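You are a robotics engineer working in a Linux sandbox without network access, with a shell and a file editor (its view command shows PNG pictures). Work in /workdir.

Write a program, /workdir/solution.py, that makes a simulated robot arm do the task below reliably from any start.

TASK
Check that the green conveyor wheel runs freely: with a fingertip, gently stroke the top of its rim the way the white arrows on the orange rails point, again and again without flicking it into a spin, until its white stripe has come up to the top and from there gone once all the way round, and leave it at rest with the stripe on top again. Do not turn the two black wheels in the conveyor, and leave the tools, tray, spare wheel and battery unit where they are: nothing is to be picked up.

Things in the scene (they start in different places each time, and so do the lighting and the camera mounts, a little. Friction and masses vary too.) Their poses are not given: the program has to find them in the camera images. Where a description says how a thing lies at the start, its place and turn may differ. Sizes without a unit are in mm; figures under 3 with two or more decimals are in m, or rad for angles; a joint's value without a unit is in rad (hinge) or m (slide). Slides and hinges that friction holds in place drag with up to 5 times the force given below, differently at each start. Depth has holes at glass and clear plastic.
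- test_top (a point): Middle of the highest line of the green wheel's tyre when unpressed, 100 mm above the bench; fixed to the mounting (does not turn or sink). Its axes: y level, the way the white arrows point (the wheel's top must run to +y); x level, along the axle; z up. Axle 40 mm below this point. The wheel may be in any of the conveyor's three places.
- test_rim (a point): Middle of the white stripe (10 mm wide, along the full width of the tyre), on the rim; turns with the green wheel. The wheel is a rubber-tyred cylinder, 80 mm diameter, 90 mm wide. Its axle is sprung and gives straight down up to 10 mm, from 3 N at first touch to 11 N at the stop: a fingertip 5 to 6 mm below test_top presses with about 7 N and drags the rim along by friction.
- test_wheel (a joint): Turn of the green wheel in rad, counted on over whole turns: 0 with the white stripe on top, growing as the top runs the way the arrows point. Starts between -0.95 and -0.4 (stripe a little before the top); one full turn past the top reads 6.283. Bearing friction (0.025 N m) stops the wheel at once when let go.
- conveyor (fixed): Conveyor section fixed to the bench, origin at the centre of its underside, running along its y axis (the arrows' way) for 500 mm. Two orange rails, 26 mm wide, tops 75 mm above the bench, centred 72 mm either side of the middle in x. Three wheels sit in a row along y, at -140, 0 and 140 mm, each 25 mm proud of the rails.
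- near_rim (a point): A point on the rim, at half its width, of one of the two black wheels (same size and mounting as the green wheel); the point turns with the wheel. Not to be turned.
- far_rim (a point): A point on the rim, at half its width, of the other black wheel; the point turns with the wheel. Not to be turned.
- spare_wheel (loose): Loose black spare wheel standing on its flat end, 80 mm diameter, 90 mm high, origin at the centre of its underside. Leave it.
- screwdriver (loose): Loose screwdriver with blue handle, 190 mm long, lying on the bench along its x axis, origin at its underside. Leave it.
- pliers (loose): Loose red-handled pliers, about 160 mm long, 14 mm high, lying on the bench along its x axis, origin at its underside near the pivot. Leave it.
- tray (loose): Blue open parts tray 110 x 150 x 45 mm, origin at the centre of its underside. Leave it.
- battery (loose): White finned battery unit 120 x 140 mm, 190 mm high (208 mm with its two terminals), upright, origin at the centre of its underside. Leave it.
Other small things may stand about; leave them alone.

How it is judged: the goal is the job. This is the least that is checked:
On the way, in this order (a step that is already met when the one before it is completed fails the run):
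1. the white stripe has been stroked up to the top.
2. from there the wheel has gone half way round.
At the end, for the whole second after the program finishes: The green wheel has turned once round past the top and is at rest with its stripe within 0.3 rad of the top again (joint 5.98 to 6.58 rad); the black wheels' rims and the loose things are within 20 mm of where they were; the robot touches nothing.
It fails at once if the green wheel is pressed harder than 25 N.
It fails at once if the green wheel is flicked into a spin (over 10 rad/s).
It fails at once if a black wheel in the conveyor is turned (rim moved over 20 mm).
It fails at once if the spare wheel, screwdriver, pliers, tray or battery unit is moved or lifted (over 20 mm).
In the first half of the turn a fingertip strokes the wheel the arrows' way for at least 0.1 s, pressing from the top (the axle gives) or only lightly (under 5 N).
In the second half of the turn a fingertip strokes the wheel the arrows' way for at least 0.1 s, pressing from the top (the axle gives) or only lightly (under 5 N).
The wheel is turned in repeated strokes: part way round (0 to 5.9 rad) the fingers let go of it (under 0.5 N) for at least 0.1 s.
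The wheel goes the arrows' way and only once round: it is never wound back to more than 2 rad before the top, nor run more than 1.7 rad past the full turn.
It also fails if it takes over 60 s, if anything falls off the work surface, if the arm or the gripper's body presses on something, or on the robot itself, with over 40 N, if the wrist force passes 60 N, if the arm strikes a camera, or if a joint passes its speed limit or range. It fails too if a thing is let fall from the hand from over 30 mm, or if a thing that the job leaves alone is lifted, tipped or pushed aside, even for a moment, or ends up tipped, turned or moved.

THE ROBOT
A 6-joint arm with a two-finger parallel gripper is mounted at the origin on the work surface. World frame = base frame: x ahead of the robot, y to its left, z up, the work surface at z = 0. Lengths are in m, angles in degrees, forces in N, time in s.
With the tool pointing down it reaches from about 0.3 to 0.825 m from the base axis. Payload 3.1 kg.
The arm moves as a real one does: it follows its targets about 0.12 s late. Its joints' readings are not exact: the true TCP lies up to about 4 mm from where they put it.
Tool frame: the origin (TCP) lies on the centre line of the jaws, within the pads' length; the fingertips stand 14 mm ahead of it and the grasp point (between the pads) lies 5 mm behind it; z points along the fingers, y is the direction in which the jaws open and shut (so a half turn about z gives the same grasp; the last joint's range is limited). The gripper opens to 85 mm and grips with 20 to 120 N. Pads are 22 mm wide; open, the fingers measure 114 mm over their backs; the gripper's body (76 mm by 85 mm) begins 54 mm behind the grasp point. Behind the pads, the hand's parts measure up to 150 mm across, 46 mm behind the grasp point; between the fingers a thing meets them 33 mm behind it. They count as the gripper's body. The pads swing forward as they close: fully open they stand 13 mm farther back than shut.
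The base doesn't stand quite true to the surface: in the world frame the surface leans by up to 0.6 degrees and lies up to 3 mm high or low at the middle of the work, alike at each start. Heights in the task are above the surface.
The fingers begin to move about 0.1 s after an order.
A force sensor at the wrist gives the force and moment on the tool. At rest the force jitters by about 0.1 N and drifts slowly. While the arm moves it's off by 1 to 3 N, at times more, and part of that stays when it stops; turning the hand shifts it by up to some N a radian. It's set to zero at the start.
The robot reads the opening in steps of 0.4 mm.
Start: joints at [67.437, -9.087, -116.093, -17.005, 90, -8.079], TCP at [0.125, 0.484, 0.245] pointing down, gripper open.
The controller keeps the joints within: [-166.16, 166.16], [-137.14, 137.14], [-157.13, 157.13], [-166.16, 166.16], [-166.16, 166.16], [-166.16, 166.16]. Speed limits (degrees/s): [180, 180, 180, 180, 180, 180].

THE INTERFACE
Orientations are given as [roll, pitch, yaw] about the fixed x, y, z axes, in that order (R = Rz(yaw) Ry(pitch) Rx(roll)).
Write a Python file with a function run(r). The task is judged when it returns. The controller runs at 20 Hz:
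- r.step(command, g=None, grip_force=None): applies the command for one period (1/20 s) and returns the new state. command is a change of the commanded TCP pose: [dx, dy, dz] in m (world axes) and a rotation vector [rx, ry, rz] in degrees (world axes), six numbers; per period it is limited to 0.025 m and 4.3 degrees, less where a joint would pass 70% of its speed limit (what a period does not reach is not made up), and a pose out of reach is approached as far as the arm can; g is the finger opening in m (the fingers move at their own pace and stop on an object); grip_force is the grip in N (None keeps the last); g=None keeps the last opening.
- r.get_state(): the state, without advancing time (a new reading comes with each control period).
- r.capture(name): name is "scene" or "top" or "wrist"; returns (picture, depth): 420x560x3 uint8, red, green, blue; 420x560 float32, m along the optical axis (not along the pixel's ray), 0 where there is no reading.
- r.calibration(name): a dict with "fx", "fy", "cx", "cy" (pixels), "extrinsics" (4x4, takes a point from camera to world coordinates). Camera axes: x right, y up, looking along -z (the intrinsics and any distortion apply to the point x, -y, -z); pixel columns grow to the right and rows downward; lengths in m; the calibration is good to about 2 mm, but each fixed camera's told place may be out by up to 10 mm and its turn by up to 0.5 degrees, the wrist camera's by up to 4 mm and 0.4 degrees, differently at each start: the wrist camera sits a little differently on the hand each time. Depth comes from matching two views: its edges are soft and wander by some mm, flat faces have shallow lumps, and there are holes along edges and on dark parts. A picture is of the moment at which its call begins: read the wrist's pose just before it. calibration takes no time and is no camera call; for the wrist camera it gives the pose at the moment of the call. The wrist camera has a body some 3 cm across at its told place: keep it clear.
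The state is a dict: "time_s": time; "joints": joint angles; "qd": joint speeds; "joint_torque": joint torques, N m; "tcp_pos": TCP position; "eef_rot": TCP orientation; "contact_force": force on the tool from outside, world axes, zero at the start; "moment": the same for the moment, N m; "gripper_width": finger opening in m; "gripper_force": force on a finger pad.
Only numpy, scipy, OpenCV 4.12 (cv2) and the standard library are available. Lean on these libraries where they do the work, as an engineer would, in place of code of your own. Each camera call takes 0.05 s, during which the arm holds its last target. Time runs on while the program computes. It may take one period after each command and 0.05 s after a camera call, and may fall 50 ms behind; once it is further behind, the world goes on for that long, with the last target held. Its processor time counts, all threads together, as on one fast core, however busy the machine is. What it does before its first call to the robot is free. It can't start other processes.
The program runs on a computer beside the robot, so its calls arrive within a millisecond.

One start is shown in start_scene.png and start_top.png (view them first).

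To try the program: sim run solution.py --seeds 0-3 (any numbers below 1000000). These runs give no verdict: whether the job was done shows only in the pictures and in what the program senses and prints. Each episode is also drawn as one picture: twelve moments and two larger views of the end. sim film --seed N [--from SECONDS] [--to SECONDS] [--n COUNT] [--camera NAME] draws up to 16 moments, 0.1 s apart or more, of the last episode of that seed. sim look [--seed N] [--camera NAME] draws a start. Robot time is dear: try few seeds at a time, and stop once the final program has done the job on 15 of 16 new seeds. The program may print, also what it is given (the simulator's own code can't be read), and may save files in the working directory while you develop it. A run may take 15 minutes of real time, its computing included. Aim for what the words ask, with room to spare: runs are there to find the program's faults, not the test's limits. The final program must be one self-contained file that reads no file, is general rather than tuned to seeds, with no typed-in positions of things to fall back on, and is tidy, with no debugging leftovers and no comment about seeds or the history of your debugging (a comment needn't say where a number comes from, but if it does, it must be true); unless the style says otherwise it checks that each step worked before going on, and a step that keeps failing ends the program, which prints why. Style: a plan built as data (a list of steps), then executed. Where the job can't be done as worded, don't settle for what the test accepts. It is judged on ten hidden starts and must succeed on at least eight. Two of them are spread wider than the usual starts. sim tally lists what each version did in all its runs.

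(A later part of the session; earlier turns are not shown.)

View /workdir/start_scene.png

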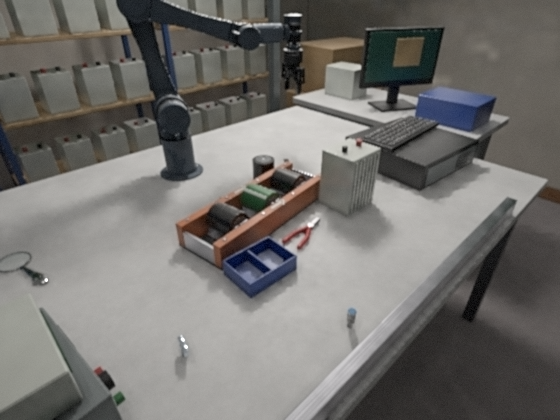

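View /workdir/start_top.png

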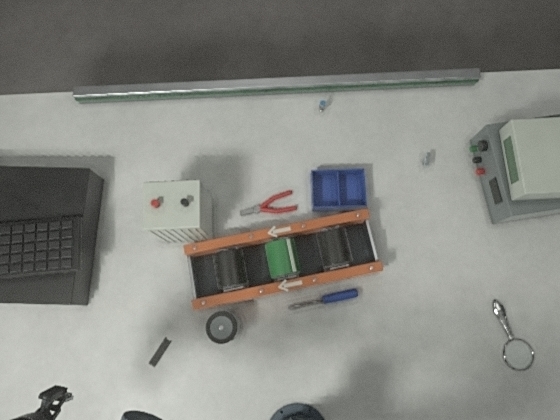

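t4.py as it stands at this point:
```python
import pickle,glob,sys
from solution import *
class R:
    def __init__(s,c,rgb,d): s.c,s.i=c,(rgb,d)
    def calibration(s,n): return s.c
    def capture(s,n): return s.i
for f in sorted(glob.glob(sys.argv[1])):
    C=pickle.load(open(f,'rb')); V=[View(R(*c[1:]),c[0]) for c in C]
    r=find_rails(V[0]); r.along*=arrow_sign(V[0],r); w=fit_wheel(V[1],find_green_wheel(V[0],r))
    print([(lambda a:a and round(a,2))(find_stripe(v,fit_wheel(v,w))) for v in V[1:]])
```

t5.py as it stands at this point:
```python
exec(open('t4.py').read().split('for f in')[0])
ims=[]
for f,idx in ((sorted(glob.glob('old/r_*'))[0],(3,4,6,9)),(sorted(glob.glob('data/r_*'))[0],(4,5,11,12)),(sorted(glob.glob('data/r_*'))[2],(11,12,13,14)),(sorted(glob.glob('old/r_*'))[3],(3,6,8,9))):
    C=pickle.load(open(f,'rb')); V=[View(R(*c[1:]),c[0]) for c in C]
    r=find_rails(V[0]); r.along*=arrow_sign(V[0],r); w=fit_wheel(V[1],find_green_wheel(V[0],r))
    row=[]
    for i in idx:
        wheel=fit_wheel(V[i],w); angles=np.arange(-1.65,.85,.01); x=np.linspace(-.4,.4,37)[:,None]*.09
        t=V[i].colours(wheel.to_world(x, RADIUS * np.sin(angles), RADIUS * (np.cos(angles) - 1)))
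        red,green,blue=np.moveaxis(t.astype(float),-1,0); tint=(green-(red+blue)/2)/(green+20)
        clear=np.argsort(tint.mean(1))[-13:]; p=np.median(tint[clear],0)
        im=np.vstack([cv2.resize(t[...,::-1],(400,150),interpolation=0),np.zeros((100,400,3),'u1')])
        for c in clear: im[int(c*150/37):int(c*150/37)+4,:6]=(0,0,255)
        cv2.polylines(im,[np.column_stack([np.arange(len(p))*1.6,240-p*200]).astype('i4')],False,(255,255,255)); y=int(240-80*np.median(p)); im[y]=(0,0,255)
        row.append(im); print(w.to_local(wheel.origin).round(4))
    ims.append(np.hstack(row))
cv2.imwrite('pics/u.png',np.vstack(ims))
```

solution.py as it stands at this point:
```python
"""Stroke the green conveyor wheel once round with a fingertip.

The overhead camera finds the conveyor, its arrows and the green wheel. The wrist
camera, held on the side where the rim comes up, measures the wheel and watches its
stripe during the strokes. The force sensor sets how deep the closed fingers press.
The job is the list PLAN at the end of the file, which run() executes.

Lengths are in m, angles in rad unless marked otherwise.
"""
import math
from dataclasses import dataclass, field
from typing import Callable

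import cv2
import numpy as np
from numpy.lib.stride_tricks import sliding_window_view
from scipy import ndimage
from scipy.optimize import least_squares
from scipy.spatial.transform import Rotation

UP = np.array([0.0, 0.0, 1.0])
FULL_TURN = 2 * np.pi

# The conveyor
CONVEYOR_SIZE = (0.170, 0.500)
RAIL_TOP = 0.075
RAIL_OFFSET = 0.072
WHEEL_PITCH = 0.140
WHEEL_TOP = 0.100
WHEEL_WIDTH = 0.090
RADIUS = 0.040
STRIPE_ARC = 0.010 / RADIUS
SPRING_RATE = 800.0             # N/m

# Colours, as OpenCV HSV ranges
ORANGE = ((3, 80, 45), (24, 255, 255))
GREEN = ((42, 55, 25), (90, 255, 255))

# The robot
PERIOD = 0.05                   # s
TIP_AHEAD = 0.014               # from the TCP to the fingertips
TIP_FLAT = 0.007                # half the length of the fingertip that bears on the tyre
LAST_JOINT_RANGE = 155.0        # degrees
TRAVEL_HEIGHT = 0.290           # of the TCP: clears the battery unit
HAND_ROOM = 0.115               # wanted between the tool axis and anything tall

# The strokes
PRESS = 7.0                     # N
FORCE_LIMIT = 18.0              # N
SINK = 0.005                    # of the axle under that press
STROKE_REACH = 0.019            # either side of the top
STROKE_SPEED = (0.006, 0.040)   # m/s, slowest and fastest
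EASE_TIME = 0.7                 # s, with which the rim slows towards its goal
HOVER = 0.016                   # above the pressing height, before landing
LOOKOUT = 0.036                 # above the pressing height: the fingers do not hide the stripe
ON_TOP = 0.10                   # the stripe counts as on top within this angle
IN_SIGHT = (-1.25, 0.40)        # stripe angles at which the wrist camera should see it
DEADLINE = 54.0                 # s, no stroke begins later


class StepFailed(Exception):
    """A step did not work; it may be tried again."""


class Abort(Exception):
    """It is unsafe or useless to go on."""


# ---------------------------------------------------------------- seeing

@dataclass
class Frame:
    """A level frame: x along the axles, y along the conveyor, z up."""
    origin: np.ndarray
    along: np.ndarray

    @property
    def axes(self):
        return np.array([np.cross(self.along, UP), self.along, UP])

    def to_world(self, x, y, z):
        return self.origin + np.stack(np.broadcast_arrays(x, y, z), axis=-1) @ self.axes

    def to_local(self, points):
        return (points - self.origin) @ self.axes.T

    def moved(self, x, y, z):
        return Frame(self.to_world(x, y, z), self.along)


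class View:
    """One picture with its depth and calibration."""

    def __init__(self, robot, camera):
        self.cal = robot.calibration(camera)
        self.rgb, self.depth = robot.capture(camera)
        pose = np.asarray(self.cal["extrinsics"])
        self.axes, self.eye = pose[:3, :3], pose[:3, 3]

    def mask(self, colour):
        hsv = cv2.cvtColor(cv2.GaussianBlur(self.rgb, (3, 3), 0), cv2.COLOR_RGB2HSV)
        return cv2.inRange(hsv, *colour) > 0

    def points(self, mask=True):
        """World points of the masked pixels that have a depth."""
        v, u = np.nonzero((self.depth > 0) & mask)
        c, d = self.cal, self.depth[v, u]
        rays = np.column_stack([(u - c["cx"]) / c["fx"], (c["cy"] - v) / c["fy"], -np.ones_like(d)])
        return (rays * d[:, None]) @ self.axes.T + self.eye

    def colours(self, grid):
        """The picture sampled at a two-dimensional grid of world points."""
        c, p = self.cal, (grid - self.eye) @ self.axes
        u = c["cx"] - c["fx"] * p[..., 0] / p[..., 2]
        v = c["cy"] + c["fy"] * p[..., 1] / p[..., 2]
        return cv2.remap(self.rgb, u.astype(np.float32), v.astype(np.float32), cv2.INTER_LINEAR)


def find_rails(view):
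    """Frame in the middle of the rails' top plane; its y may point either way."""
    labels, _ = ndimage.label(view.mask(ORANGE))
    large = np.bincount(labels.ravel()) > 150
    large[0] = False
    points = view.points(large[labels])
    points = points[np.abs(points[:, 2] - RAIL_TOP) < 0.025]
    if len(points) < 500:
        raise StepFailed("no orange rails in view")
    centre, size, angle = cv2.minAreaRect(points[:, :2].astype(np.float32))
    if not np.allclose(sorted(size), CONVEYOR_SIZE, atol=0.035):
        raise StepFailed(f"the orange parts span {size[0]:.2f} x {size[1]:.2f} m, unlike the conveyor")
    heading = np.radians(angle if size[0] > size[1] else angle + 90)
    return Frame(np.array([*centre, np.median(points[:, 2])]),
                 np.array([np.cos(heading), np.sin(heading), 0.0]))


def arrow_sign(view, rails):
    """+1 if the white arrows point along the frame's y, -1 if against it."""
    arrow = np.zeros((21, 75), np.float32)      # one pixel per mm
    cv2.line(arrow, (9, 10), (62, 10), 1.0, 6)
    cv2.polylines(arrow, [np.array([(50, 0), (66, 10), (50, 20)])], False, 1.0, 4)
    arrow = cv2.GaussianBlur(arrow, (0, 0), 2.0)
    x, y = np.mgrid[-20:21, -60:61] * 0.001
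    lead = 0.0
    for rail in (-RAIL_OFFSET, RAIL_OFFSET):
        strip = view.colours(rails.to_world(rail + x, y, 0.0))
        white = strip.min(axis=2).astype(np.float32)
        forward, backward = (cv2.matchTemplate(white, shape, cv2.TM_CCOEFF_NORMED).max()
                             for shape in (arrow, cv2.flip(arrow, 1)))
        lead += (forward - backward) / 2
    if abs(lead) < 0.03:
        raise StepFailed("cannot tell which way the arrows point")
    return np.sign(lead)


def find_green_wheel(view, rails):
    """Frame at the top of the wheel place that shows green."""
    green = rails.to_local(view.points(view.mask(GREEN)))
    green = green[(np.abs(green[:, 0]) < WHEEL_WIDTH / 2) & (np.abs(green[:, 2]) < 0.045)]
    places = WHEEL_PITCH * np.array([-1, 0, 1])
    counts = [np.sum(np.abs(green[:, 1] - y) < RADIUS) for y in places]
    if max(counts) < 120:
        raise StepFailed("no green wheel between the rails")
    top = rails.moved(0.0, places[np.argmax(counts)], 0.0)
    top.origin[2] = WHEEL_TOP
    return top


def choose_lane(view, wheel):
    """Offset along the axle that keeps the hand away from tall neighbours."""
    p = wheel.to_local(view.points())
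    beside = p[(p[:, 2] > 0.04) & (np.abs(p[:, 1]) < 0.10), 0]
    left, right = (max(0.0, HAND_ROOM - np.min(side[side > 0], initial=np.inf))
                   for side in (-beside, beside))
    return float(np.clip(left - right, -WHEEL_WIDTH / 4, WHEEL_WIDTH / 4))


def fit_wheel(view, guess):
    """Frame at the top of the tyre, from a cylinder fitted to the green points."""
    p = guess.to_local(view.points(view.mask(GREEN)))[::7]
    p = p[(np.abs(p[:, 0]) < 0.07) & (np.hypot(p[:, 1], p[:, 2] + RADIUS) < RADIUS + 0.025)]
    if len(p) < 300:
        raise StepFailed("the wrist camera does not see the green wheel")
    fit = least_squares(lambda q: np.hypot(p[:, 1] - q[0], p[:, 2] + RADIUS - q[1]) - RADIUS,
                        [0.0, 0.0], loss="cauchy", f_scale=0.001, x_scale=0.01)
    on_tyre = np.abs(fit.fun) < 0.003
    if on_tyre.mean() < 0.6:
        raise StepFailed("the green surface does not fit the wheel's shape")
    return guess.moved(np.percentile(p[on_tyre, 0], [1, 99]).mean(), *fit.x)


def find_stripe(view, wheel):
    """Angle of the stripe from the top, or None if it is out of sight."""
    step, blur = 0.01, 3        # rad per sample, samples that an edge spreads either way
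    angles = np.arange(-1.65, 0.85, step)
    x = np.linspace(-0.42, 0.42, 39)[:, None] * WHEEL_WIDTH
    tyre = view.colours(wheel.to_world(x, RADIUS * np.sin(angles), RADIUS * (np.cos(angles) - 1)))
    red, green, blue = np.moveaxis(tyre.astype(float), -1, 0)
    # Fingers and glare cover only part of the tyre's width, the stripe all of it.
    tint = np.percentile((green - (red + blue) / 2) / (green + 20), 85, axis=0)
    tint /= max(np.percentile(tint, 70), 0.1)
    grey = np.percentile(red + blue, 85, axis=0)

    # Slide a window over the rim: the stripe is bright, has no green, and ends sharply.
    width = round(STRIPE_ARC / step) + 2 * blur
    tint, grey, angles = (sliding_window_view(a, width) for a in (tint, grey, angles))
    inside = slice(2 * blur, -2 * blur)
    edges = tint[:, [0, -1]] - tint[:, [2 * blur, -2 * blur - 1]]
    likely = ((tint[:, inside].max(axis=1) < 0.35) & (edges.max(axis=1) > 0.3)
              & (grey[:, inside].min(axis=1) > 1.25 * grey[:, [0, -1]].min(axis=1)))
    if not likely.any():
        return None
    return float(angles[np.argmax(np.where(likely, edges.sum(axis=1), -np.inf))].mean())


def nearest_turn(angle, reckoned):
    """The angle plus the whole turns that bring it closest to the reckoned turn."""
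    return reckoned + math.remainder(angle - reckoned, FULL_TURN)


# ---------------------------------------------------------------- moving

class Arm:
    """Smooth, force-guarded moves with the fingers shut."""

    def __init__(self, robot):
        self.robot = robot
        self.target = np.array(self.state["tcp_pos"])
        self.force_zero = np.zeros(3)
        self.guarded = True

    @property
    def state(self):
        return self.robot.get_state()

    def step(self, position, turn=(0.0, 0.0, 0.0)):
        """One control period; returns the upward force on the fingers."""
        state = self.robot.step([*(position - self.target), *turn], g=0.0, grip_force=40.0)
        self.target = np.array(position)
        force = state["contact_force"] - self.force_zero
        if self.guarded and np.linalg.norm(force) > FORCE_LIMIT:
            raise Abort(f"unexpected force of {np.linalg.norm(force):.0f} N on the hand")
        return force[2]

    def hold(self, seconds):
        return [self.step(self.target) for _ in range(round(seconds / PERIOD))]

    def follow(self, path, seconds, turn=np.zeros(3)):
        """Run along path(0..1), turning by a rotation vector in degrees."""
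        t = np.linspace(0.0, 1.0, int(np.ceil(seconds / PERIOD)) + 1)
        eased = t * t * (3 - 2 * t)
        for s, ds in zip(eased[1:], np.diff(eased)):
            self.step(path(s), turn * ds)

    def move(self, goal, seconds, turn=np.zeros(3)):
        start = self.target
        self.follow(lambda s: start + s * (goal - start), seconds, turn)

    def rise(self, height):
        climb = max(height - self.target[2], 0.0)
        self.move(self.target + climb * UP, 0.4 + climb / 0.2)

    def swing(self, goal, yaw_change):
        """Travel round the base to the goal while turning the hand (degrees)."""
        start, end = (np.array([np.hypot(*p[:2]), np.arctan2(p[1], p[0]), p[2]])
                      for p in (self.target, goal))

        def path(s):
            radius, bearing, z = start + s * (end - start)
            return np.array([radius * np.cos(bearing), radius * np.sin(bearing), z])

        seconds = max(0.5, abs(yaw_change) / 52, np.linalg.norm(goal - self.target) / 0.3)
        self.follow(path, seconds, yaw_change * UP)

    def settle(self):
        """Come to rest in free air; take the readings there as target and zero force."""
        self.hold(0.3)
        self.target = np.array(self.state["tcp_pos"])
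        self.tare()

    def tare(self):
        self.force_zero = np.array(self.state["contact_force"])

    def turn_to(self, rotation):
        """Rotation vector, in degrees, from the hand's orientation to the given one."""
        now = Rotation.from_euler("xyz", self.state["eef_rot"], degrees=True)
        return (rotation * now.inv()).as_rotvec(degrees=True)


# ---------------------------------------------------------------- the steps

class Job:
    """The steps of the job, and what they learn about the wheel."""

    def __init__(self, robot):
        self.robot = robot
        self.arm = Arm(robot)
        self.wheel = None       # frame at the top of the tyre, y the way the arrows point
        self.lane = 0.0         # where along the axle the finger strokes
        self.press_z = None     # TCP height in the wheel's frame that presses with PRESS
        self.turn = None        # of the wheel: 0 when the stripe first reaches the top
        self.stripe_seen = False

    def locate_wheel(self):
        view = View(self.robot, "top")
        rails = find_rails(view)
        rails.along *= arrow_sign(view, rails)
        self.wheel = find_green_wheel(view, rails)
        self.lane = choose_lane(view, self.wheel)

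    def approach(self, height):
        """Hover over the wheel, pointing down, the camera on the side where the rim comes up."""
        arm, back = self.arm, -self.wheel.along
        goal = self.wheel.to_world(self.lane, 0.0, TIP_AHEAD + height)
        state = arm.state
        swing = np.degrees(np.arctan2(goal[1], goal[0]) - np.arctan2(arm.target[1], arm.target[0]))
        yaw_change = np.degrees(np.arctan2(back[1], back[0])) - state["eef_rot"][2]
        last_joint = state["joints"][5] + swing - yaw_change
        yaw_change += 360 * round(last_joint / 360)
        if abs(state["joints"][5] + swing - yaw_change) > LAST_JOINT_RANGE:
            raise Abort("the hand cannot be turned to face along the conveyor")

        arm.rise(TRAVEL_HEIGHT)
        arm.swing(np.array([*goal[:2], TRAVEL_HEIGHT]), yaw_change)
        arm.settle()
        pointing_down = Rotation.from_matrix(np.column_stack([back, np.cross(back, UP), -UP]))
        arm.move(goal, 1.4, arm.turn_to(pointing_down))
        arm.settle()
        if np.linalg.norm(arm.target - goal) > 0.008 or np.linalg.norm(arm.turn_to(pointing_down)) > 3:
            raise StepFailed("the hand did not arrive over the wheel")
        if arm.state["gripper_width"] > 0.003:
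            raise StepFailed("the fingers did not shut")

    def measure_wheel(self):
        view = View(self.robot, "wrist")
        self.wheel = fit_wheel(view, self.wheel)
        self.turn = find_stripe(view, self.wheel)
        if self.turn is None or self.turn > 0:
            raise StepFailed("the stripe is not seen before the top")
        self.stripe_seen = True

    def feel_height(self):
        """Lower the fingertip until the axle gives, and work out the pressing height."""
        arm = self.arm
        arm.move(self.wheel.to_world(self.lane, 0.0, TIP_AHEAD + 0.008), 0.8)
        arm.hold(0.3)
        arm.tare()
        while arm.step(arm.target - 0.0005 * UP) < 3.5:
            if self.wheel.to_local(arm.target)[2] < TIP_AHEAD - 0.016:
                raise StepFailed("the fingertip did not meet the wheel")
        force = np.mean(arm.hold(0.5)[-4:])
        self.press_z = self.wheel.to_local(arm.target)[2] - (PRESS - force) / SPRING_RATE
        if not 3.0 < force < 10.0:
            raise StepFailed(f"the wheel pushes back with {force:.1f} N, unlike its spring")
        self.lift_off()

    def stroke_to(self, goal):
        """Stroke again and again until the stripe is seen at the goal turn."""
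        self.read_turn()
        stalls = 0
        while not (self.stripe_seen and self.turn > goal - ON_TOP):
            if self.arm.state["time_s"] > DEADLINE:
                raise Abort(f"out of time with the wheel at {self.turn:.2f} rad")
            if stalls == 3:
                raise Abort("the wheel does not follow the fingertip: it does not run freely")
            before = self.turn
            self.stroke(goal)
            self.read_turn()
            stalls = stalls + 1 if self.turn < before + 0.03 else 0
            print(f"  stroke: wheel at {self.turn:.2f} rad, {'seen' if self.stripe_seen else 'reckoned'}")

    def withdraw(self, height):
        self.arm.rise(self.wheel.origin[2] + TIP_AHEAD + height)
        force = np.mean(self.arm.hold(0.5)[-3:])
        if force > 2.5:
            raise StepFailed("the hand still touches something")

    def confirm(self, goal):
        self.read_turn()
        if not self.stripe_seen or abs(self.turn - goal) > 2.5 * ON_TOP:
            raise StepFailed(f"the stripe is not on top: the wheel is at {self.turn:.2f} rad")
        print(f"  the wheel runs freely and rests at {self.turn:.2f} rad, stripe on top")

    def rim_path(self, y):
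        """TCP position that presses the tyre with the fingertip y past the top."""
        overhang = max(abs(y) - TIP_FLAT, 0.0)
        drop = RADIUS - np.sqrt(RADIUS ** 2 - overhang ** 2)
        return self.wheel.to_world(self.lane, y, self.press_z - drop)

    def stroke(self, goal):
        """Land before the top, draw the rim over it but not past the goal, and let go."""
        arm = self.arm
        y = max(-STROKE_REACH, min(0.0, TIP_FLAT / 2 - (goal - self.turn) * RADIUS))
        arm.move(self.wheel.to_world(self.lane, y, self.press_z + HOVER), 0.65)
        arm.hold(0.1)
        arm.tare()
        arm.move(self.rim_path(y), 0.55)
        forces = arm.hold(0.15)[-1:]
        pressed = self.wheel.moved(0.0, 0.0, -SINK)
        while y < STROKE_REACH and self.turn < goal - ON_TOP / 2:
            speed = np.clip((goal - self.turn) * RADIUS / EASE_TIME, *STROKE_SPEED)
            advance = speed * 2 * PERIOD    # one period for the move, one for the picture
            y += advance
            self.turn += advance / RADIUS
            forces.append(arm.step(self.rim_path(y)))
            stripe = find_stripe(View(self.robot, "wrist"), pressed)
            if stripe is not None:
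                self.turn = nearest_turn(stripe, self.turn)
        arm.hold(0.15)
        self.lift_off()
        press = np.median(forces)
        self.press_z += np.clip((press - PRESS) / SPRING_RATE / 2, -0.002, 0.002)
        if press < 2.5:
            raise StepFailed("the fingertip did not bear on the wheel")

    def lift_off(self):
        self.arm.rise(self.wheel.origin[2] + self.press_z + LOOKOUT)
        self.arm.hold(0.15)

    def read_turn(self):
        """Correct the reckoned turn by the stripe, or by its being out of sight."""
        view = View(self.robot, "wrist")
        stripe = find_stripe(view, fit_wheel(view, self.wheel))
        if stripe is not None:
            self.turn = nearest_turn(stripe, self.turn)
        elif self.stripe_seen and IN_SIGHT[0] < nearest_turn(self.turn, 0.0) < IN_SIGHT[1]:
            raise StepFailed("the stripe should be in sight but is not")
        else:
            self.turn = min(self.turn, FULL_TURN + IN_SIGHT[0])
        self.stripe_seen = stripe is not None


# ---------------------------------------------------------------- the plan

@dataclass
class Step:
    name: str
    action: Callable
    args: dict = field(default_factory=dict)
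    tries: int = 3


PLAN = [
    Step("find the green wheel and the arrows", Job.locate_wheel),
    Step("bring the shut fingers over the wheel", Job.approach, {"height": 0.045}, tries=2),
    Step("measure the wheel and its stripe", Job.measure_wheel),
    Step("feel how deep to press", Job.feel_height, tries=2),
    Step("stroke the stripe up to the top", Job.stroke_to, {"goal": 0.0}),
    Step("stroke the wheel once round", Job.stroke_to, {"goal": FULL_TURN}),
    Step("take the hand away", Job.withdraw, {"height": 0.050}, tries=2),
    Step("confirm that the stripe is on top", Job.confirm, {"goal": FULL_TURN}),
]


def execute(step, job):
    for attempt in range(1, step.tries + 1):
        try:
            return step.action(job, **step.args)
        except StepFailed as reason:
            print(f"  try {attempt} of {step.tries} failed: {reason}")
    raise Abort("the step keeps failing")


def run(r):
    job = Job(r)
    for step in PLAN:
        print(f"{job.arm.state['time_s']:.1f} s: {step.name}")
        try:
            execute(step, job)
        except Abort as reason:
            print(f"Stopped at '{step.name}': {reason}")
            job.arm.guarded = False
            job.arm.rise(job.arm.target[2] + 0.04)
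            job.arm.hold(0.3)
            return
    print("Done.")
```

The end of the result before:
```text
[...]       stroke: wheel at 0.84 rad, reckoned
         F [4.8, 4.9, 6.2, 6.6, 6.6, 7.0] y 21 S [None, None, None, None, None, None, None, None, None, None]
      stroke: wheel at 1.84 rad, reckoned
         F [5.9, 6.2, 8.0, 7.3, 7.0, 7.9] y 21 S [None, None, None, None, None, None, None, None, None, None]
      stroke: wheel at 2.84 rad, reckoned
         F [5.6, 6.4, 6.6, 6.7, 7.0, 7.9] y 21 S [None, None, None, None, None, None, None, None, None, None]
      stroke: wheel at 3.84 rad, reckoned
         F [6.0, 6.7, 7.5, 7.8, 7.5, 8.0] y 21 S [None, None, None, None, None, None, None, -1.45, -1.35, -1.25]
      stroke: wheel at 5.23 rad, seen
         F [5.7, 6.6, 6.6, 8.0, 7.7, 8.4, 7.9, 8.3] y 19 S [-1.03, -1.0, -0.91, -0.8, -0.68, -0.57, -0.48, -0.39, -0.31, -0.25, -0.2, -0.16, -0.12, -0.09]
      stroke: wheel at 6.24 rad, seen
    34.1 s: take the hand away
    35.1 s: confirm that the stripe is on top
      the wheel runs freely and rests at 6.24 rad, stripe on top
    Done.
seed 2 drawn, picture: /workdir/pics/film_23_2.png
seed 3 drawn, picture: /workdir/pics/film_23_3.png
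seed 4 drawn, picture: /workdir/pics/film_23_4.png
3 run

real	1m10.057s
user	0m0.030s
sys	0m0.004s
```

```bash
cd /workdir; cp solution.py tr.py; cat >> tr.py <<'E'
import pickle
_fs=find_stripe; _L=[]
def find_stripe(v,w):
    a=_fs(v,w); _L.append((v.cal,v.rgb,v.depth,w.origin,w.along,a)); pickle.dump(_L[-8:],open('data/p.pkl','wb')) if len(_L)==17 else 0; return a
del PLAN[5:]
E
sim run tr.py --seeds 4 | tail -4; cat > t6.py <<'E'
exec(open('t4.py').read().split('for f in')[0])
np.set_printoptions(linewidth=200,precision=2,suppress=True)
L=pickle.load(open('data/p.pkl','rb')); ims=[]
for c,rgb,d,o,al,a in L:
    v=View(R(c,rgb,d),''); wheel=Frame(o,al); angles=np.arange(-1.65,.85,.01); x=np.linspace(-.42,.42,39)[:,None]*.09
    t=v.colours(wheel.to_world(x, RADIUS * np.sin(angles), RADIUS * (np.cos(angles) - 1)))
    red,green,blue=np.moveaxis(t.astype(float),-1,0); tint=np.percentile((green-(red+blue)/2)/(green+20),85,axis=0); tint/=np.percentile(tint,70)
    print(a,tint[135:185:2],np.percentile(red+blue,85,axis=0)[135:185:2].round(),sep='\n')
    ims.append(np.vstack([rgb[100:400,60:460,::-1],cv2.resize(t[...,::-1],(400,150))]))
cv2.imwrite('pics/u.png',np.hstack(ims[1:5]))
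E
python3 t6.py
```

View /workdir/pics/u.png

```text
      stroke: wheel at -0.01 rad, seen
    Done.
seed 4 drawn, picture: /workdir/pics/film_24_4.png
1 run
-0.17999999999999863
[0.37 0.3  0.22 0.21 0.25 0.25 0.24 0.23 0.23 0.21 0.16 0.22 0.57 0.76 0.82 0.85 0.87 0.86 0.86 0.86 0.91 0.94 0.98 0.98 1.  ]
[396. 397. 398. 397. 392. 392. 392. 386. 381. 361. 341. 340. 277. 214. 214. 212. 197. 188. 183. 177. 175. 175. 184. 172. 178.]
-0.13999999999999857
[0.92 0.69 0.48 0.35 0.27 0.31 0.32 0.28 0.27 0.25 0.26 0.25 0.19 0.2  0.5  0.74 0.81 0.84 0.84 0.85 0.87 0.91 0.91 0.95 0.98]
[213. 210. 389. 395. 396. 396. 394. 393. 392. 388. 388. 365. 348. 343. 270. 208. 209. 204. 196. 186. 179. 171. 168. 175. 185.]
-0.10999999999999857
[0.95 0.93 0.9  0.56 0.43 0.33 0.25 0.3  0.32 0.32 0.29 0.27 0.26 0.22 0.19 0.29 0.65 0.78 0.83 0.85 0.86 0.89 0.9  0.94 0.94]
[214. 210. 204. 299. 414. 401. 398. 394. 393. 391. 390. 389. 375. 357. 341. 333. 230. 201. 200. 204. 183. 169. 172. 176. 173.]
None
[0.93 0.96 0.97 0.88 0.58 0.46 0.38 0.3  0.32 0.39 0.38 0.34 0.29 0.31 0.26 0.23 0.24 0.59 0.77 0.84 0.88 0.9  0.94 0.95 0.94]
[219. 208. 201. 199. 256. 416. 402. 398. 393. 389. 390. 388. 384. 380. 355. 343. 333. 245. 200. 196. 194. 182. 170. 164. 178.]
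None
[0.92 0.97 1.02 0.98 0.82 0.48 0.42 0.35 0.29 0.39 0.39 0.41 0.39 0.33 0.3  0.27 0.22 0.25 0.6  0.77 0.86 0.87 0.91 0.95 0.95]
[219. 209. 199. 198. 197. 286. 410. 401. 396. 392. 388. 387. 388. 386. 377. 358. 339. 337. 235. 200. 196. 192. 181. 169. 165.]
None
[0.91 0.97 1.   1.02 0.96 0.77 0.46 0.41 0.34 0.34 0.41 0.4  0.41 0.41 0.35 0.29 0.26 0.23 0.32 0.66 0.79 0.88 0.89 0.92 0.95]
[226. 208. 200. 192. 192. 210. 316. 410. 401. 393. 390. 386. 382. 386. 384. 373. 352. 342. 334. 214. 192. 188. 187. 177. 177.]
None
[0.9  0.94 1.   1.03 1.03 0.91 0.74 0.45 0.39 0.37 0.44 0.41 0.43 0.43 0.39 0.32 0.31 0.28 0.23 0.37 0.71 0.83 0.91 0.91 0.96]
[225. 215. 203. 190. 188. 195. 197. 343. 406. 396. 391. 387. 384. 384. 384. 385. 373. 351. 344. 309. 188. 188. 182. 190. 176.]
-0.009999999999998455
[0.77 0.81 0.84 0.9  0.94 0.96 0.94 0.85 0.52 0.16 0.07 0.05 0.05 0.05 0.05 0.05 0.05 0.06 0.06 0.09 0.18 0.46 0.72 0.84 0.91]
[209. 209. 206. 200. 184. 178. 168. 166. 304. 370. 360. 357. 356. 362. 365. 366. 365. 367. 368. 371. 380. 306. 185. 179. 178.]
```

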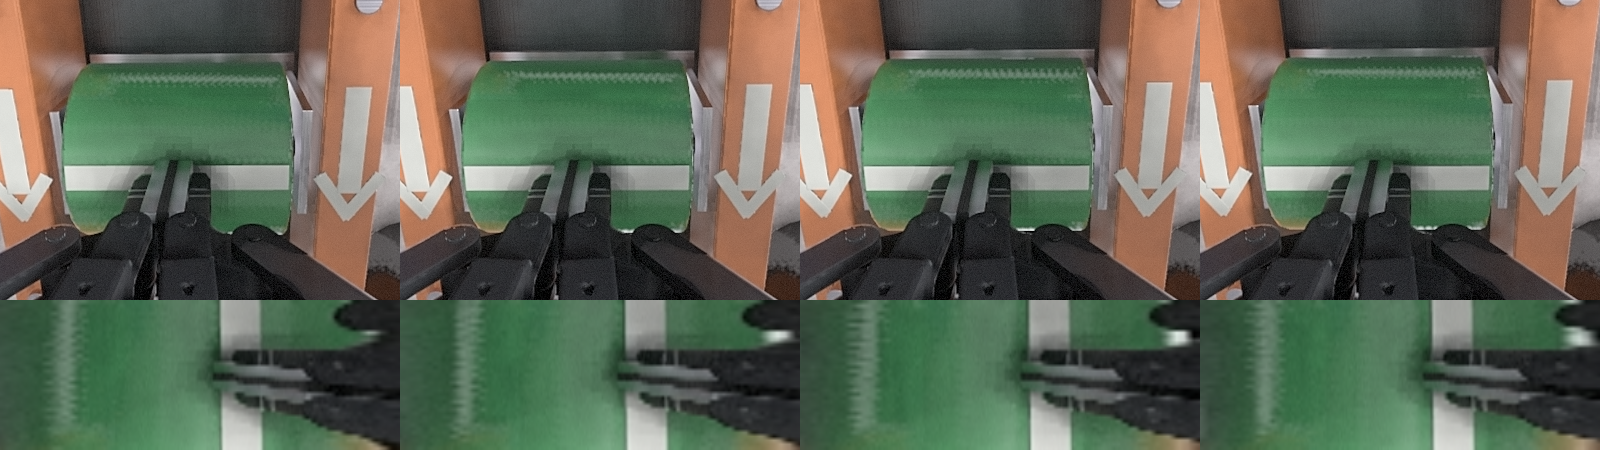

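```bash
cd /workdir; python3 - <<'E'
s=open('solution.py').read()
def rep(a,b):
    global s
    assert s.count(a)==1,a
    s=s.replace(a,b)
rep("(green + 20), 85, axis=0)","(green + 20), 72, axis=0)")
rep("red + blue, 85,","red + blue, 72,")
rep("EASE_TIME =","LAST_ARC = 0.35                 # left for a short last stroke, as long ones run on a little\nEASE_TIME =")
rep("            self.stroke(goal)\n","            self.stroke(goal if goal - self.turn < 2 * LAST_ARC else goal - LAST_ARC)\n")
open('solution.py','w').write(s)
E
python3 t4.py 'old/r_*'; python3 t4.py 'data/r_*'; python3 - <<'E'
exec(open('t4.py').read().split('for f in')[0])
print([find_stripe(View(R(c,rgb,d),''),Frame(o,al)) for c,rgb,d,o,al,a in pickle.load(open('data/p.pkl','rb'))])
E
sim run solution.py --seeds 100-107 > o1.txt; grep -v " s: " o1.txt | sed 's/stroke: wheel at//;s/ rad, seen/s/;s/ rad, reckoned/r/' | tr -s ' \n' ' ' | sed 's/seed/\nseed/g'
```

```text
[-0.55, -0.54, -0.3, -0.29, -0.28, -0.28, -0.28, -0.29, -0.27]
[-0.58, -0.58, -0.21, -0.08, -0.09, None, None, None, None, None, -1.25, -0.42, -0.03, None]
[-0.79, -0.72, -0.13, -0.1, -0.57, -0.16, -0.11, -0.59, -0.17, -0.12, -0.6, -0.17, -0.07, -0.56, -0.15, -0.11]
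[-0.63, -0.63, -0.1, -0.55, -0.14, -0.11, -0.53, -0.19, -0.15, -0.57, -0.12, -0.57, -0.14, -0.12, -0.54, -0.18]
[-0.63, -0.63, -0.2, 0.0, 0.0, None, None, None, None, -1.01, 0.04, 0.04]
[-0.79, -0.73, -0.17, -0.07, -0.06, None, None, None, None, -1.43, -0.39, 0.07, 0.07]
[-0.58, -0.58, -0.2, -0.1, -0.06, -0.06, None, None, None, None, None, -1.27, -0.42, -0.12, -0.07, -0.07]
[-0.55, -0.55, -0.25, -0.22, -0.14, -0.11, -0.09, -0.08, -0.09, -0.08, -0.08, -0.08, -0.08, -0.08, -0.08, 0.57, None, None]
[-0.18999999999999861, -0.13999999999999857, -0.10999999999999857, -0.08999999999999854, -0.07999999999999854, -0.06999999999999854, -0.04999999999999849, -0.009999999999998455]

seed 100: ran (39.7 s) peaks (forces smoothed over 0.04 s; joint_speed as a share of its limit): {'wrist_N': 11.05, 'joint_speed': 0.22} printed: 0.02s 0.83r 1.83r 2.83r 3.83r 5.34s 5.91s 6.23s the wheel runs freely and rests at 6.22 rad, stripe on top Done. 
seed 101: ran (40.4 s) peaks (forces smoothed over 0.04 s; joint_speed as a share of its limit): {'wrist_N': 9.16, 'joint_speed': 0.26} printed: -0.04s 0.75r 1.75r 2.75r 3.75r 5.21s 5.91s 6.27s the wheel runs freely and rests at 6.26 rad, stripe on top Done. 
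seed 102: ran (35.6 s) peaks (forces smoothed over 0.04 s; joint_speed as a share of its limit): {'wrist_N': 9.51, 'joint_speed': 0.26} printed: 0.07s 0.89r 1.89r 2.89r 3.89r 5.71s 6.27s the wheel runs freely and rests at 6.27 rad, stripe on top Done. 
seed 103: ran (39.4 s) peaks (forces smoothed over 0.04 s; joint_speed as a share of its limit): {'wrist_N': 10.6, 'joint_speed': 0.25} printed: 0.03s 0.76r 1.76r 2.76r 3.76r 5.36s 5.92s 6.27s the wheel runs freely and rests at 6.27 rad, stripe on top Done. 
seed 104: ran (41.0 s) peaks (forces smoothed over 0.04 s; joint_speed as a share of its limit): {'wrist_N': 11.66, 'joint_speed': 0.27} printed: -0.01s 0.67r 1.67r 2.67r 3.67r 4.96s 5.91s 6.27s the wheel runs freely and rests at 6.26 rad, stripe on top Done. 
seed 105: ran (40.55 s) peaks (forces smoothed over 0.04 s; joint_speed as a share of its limit): {'wrist_N': 11.43, 'joint_speed': 0.29} printed: -0.01s 0.78r 1.78r 2.78r 3.78r 5.05s 5.89s 6.25s the wheel runs freely and rests at 6.24 rad, stripe on top Done. 
seed 106: ran (39.5 s) peaks (forces smoothed over 0.04 s; joint_speed as a share of its limit): {'wrist_N': 9.23, 'joint_speed': 0.27} printed: -0.31s -0.01s 0.88r 1.88r 2.88r 3.88r 5.64s 6.33s the wheel runs freely and rests at 6.32 rad, stripe on top Done. 
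seed 107: ran (39.95 s) peaks (forces smoothed over 0.04 s; joint_speed as a share of its limit): {'wrist_N': 11.03, 'joint_speed': 0.22} printed: -0.34s -0.01s 0.87r 1.87r 2.87r 5.04s 5.99s 6.25s the wheel runs freely and rests at 6.25 rad, stripe on top Done. 
seed 100 drawn, picture: /workdir/pics/film_32_100.png 
seed 101 drawn, picture: /workdir/pics/film_32_101.png 
seed 102 drawn, picture: /workdir/pics/film_32_102.png 
seed 103 drawn, picture: /workdir/pics/film_32_103.png 
seed 104 drawn, picture: /workdir/pics/film_32_104.png 
seed 105 drawn, picture: /workdir/pics/film_32_105.png 
seed 106 drawn, picture: /workdir/pics/film_32_106.png 
seed 107 drawn, picture: /workdir/pics/film_32_107.png 8 run
```

```bash
cd /workdir; cat > ends.py <<'E'
import cv2,sys,glob,numpy as np
im=[cv2.resize(cv2.imread(sorted(glob.glob(f'pics/film_*_{s}.png'))[-1])[675:],None,fx=.75,fy=.75,interpolation=cv2.INTER_AREA) for s in range(int(sys.argv[1]),int(sys.argv[1])+8)]
cv2.imwrite('pics/e.png',np.vstack([np.hstack(im[i:i+2]) for i in (0,2,4,6)]))
E
python3 ends.py 100; sed -n '1,62p;285,440p' solution.py
```

View /workdir/pics/e.png

```text
"""Stroke the green conveyor wheel once round with a fingertip.

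The overhead camera finds the conveyor, its arrows and the green wheel. The wrist
camera, held on the side where the rim comes up, measures the wheel and watches its
stripe during the strokes. The force sensor sets how deep the closed fingers press.
The job is the list PLAN at the end of the file, which run() executes.

Lengths are in m, angles in rad unless marked otherwise.
"""
import math
from dataclasses import dataclass, field
from typing import Callable

import cv2
import numpy as np
from numpy.lib.stride_tricks import sliding_window_view
from scipy import ndimage
from scipy.optimize import least_squares
from scipy.spatial.transform import Rotation

UP = np.array([0.0, 0.0, 1.0])
FULL_TURN = 2 * np.pi

# The conveyor
CONVEYOR_SIZE = (0.170, 0.500)
RAIL_TOP = 0.075
RAIL_OFFSET = 0.072
WHEEL_PITCH = 0.140
WHEEL_TOP = 0.100
WHEEL_WIDTH = 0.090
RADIUS = 0.040
STRIPE_ARC = 0.010 / RADIUS
SPRING_RATE = 800.0             # N/m

# Colours, as OpenCV HSV ranges
ORANGE = ((3, 80, 45), (24, 255, 255))
GREEN = ((42, 55, 25), (90, 255, 255))

# The robot
PERIOD = 0.05                   # s
TIP_AHEAD = 0.014               # from the TCP to the fingertips
TIP_FLAT = 0.007                # half the length of the fingertip that bears on the tyre
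LAST_JOINT_RANGE = 155.0        # degrees
TRAVEL_HEIGHT = 0.290           # of the TCP: clears the battery unit
HAND_ROOM = 0.115               # wanted between the tool axis and anything tall

# The strokes
PRESS = 7.0                     # N
FORCE_LIMIT = 18.0              # N
SINK = 0.005                    # of the axle under that press
STROKE_REACH = 0.019            # either side of the top
STROKE_SPEED = (0.006, 0.040)   # m/s, slowest and fastest
LAST_ARC = 0.35                 # left for a short last stroke, as long ones run on a little
EASE_TIME = 0.7                 # s, with which the rim slows towards its goal
HOVER = 0.016                   # above the pressing height, before landing
LOOKOUT = 0.036                 # above the pressing height: the fingers do not hide the stripe
ON_TOP = 0.10                   # the stripe counts as on top within this angle
IN_SIGHT = (-1.25, 0.40)        # stripe angles at which the wrist camera should see it
DEADLINE = 54.0                 # s, no stroke begins later


class StepFailed(Exception):
        """Rotation vector, in degrees, from the hand's orientation to the given one."""
        now = Rotation.from_euler("xyz", self.state["eef_rot"], degrees=True)
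        return (rotation * now.inv()).as_rotvec(degrees=True)


# ---------------------------------------------------------------- the steps

class Job:
    """The steps of the job, and what they learn about the wheel."""

    def __init__(self, robot):
        self.robot = robot
        self.arm = Arm(robot)
        self.wheel = None       # frame at the top of the tyre, y the way the arrows point
        self.lane = 0.0         # where along the axle the finger strokes
        self.press_z = None     # TCP height in the wheel's frame that presses with PRESS
        self.turn = None        # of the wheel: 0 when the stripe first reaches the top
        self.stripe_seen = False

    def locate_wheel(self):
        view = View(self.robot, "top")
        rails = find_rails(view)
        rails.along *= arrow_sign(view, rails)
        self.wheel = find_green_wheel(view, rails)
        self.lane = choose_lane(view, self.wheel)

    def approach(self, height):
        """Hover over the wheel, pointing down, the camera on the side where the rim comes up."""
        arm, back = self.arm, -self.wheel.along
        goal = self.wheel.to_world(self.lane, 0.0, TIP_AHEAD + height)
        state = arm.state
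        swing = np.degrees(np.arctan2(goal[1], goal[0]) - np.arctan2(arm.target[1], arm.target[0]))
        yaw_change = np.degrees(np.arctan2(back[1], back[0])) - state["eef_rot"][2]
        last_joint = state["joints"][5] + swing - yaw_change
        yaw_change += 360 * round(last_joint / 360)
        if abs(state["joints"][5] + swing - yaw_change) > LAST_JOINT_RANGE:
            raise Abort("the hand cannot be turned to face along the conveyor")

        arm.rise(TRAVEL_HEIGHT)
        arm.swing(np.array([*goal[:2], TRAVEL_HEIGHT]), yaw_change)
        arm.settle()
        pointing_down = Rotation.from_matrix(np.column_stack([back, np.cross(back, UP), -UP]))
        arm.move(goal, 1.4, arm.turn_to(pointing_down))
        arm.settle()
        if np.linalg.norm(arm.target - goal) > 0.008 or np.linalg.norm(arm.turn_to(pointing_down)) > 3:
            raise StepFailed("the hand did not arrive over the wheel")
        if arm.state["gripper_width"] > 0.003:
            raise StepFailed("the fingers did not shut")

    def measure_wheel(self):
        view = View(self.robot, "wrist")
        self.wheel = fit_wheel(view, self.wheel)
        self.turn = find_stripe(view, self.wheel)
        if self.turn is None or self.turn > 0:
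            raise StepFailed("the stripe is not seen before the top")
        self.stripe_seen = True

    def feel_height(self):
        """Lower the fingertip until the axle gives, and work out the pressing height."""
        arm = self.arm
        arm.move(self.wheel.to_world(self.lane, 0.0, TIP_AHEAD + 0.008), 0.8)
        arm.hold(0.3)
        arm.tare()
        while arm.step(arm.target - 0.0005 * UP) < 3.5:
            if self.wheel.to_local(arm.target)[2] < TIP_AHEAD - 0.016:
                raise StepFailed("the fingertip did not meet the wheel")
        force = np.mean(arm.hold(0.5)[-4:])
        self.press_z = self.wheel.to_local(arm.target)[2] - (PRESS - force) / SPRING_RATE
        if not 3.0 < force < 10.0:
            raise StepFailed(f"the wheel pushes back with {force:.1f} N, unlike its spring")
        self.lift_off()

    def stroke_to(self, goal):
        """Stroke again and again until the stripe is seen at the goal turn."""
        self.read_turn()
        stalls = 0
        while not (self.stripe_seen and self.turn > goal - ON_TOP):
            if self.arm.state["time_s"] > DEADLINE:
                raise Abort(f"out of time with the wheel at {self.turn:.2f} rad")
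            if stalls == 3:
                raise Abort("the wheel does not follow the fingertip: it does not run freely")
            before = self.turn
            self.stroke(goal if goal - self.turn < 2 * LAST_ARC else goal - LAST_ARC)
            self.read_turn()
            stalls = stalls + 1 if self.turn < before + 0.03 else 0
            print(f"  stroke: wheel at {self.turn:.2f} rad, {'seen' if self.stripe_seen else 'reckoned'}")

    def withdraw(self, height):
        self.arm.rise(self.wheel.origin[2] + TIP_AHEAD + height)
        force = np.mean(self.arm.hold(0.5)[-3:])
        if force > 2.5:
            raise StepFailed("the hand still touches something")

    def confirm(self, goal):
        self.read_turn()
        if not self.stripe_seen or abs(self.turn - goal) > 2.5 * ON_TOP:
            raise StepFailed(f"the stripe is not on top: the wheel is at {self.turn:.2f} rad")
        print(f"  the wheel runs freely and rests at {self.turn:.2f} rad, stripe on top")

    def rim_path(self, y):
        """TCP position that presses the tyre with the fingertip y past the top."""
        overhang = max(abs(y) - TIP_FLAT, 0.0)
        drop = RADIUS - np.sqrt(RADIUS ** 2 - overhang ** 2)
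        return self.wheel.to_world(self.lane, y, self.press_z - drop)

    def stroke(self, goal):
        """Land before the top, draw the rim over it but not past the goal, and let go."""
        arm = self.arm
        y = max(-STROKE_REACH, min(0.0, TIP_FLAT / 2 - (goal - self.turn) * RADIUS))
        arm.move(self.wheel.to_world(self.lane, y, self.press_z + HOVER), 0.65)
        arm.hold(0.1)
        arm.tare()
        arm.move(self.rim_path(y), 0.55)
        forces = arm.hold(0.15)[-1:]
        pressed = self.wheel.moved(0.0, 0.0, -SINK)
        while y < STROKE_REACH and self.turn < goal - ON_TOP / 2:
            speed = np.clip((goal - self.turn) * RADIUS / EASE_TIME, *STROKE_SPEED)
            advance = speed * 2 * PERIOD    # one period for the move, one for the picture
            y += advance
            self.turn += advance / RADIUS
            forces.append(arm.step(self.rim_path(y)))
            stripe = find_stripe(View(self.robot, "wrist"), pressed)
            if stripe is not None:
                self.turn = nearest_turn(stripe, self.turn)
        arm.hold(0.15)
        self.lift_off()
        press = np.median(forces)
        self.press_z += np.clip((press - PRESS) / SPRING_RATE / 2, -0.002, 0.002)
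        if press < 2.5:
            raise StepFailed("the fingertip did not bear on the wheel")

    def lift_off(self):
        self.arm.rise(self.wheel.origin[2] + self.press_z + LOOKOUT)
        self.arm.hold(0.15)

    def read_turn(self):
        """Correct the reckoned turn by the stripe, or by its being out of sight."""
        view = View(self.robot, "wrist")
        stripe = find_stripe(view, fit_wheel(view, self.wheel))
        if stripe is not None:
            self.turn = nearest_turn(stripe, self.turn)
        elif self.stripe_seen and IN_SIGHT[0] < nearest_turn(self.turn, 0.0) < IN_SIGHT[1]:
            raise StepFailed("the stripe should be in sight but is not")
        else:
            self.turn = min(self.turn, FULL_TURN + IN_SIGHT[0])
        self.stripe_seen = stripe is not None


# ---------------------------------------------------------------- the plan

@dataclass
class Step:
    name: str
    action: Callable
    args: dict = field(default_factory=dict)
    tries: int = 3
```

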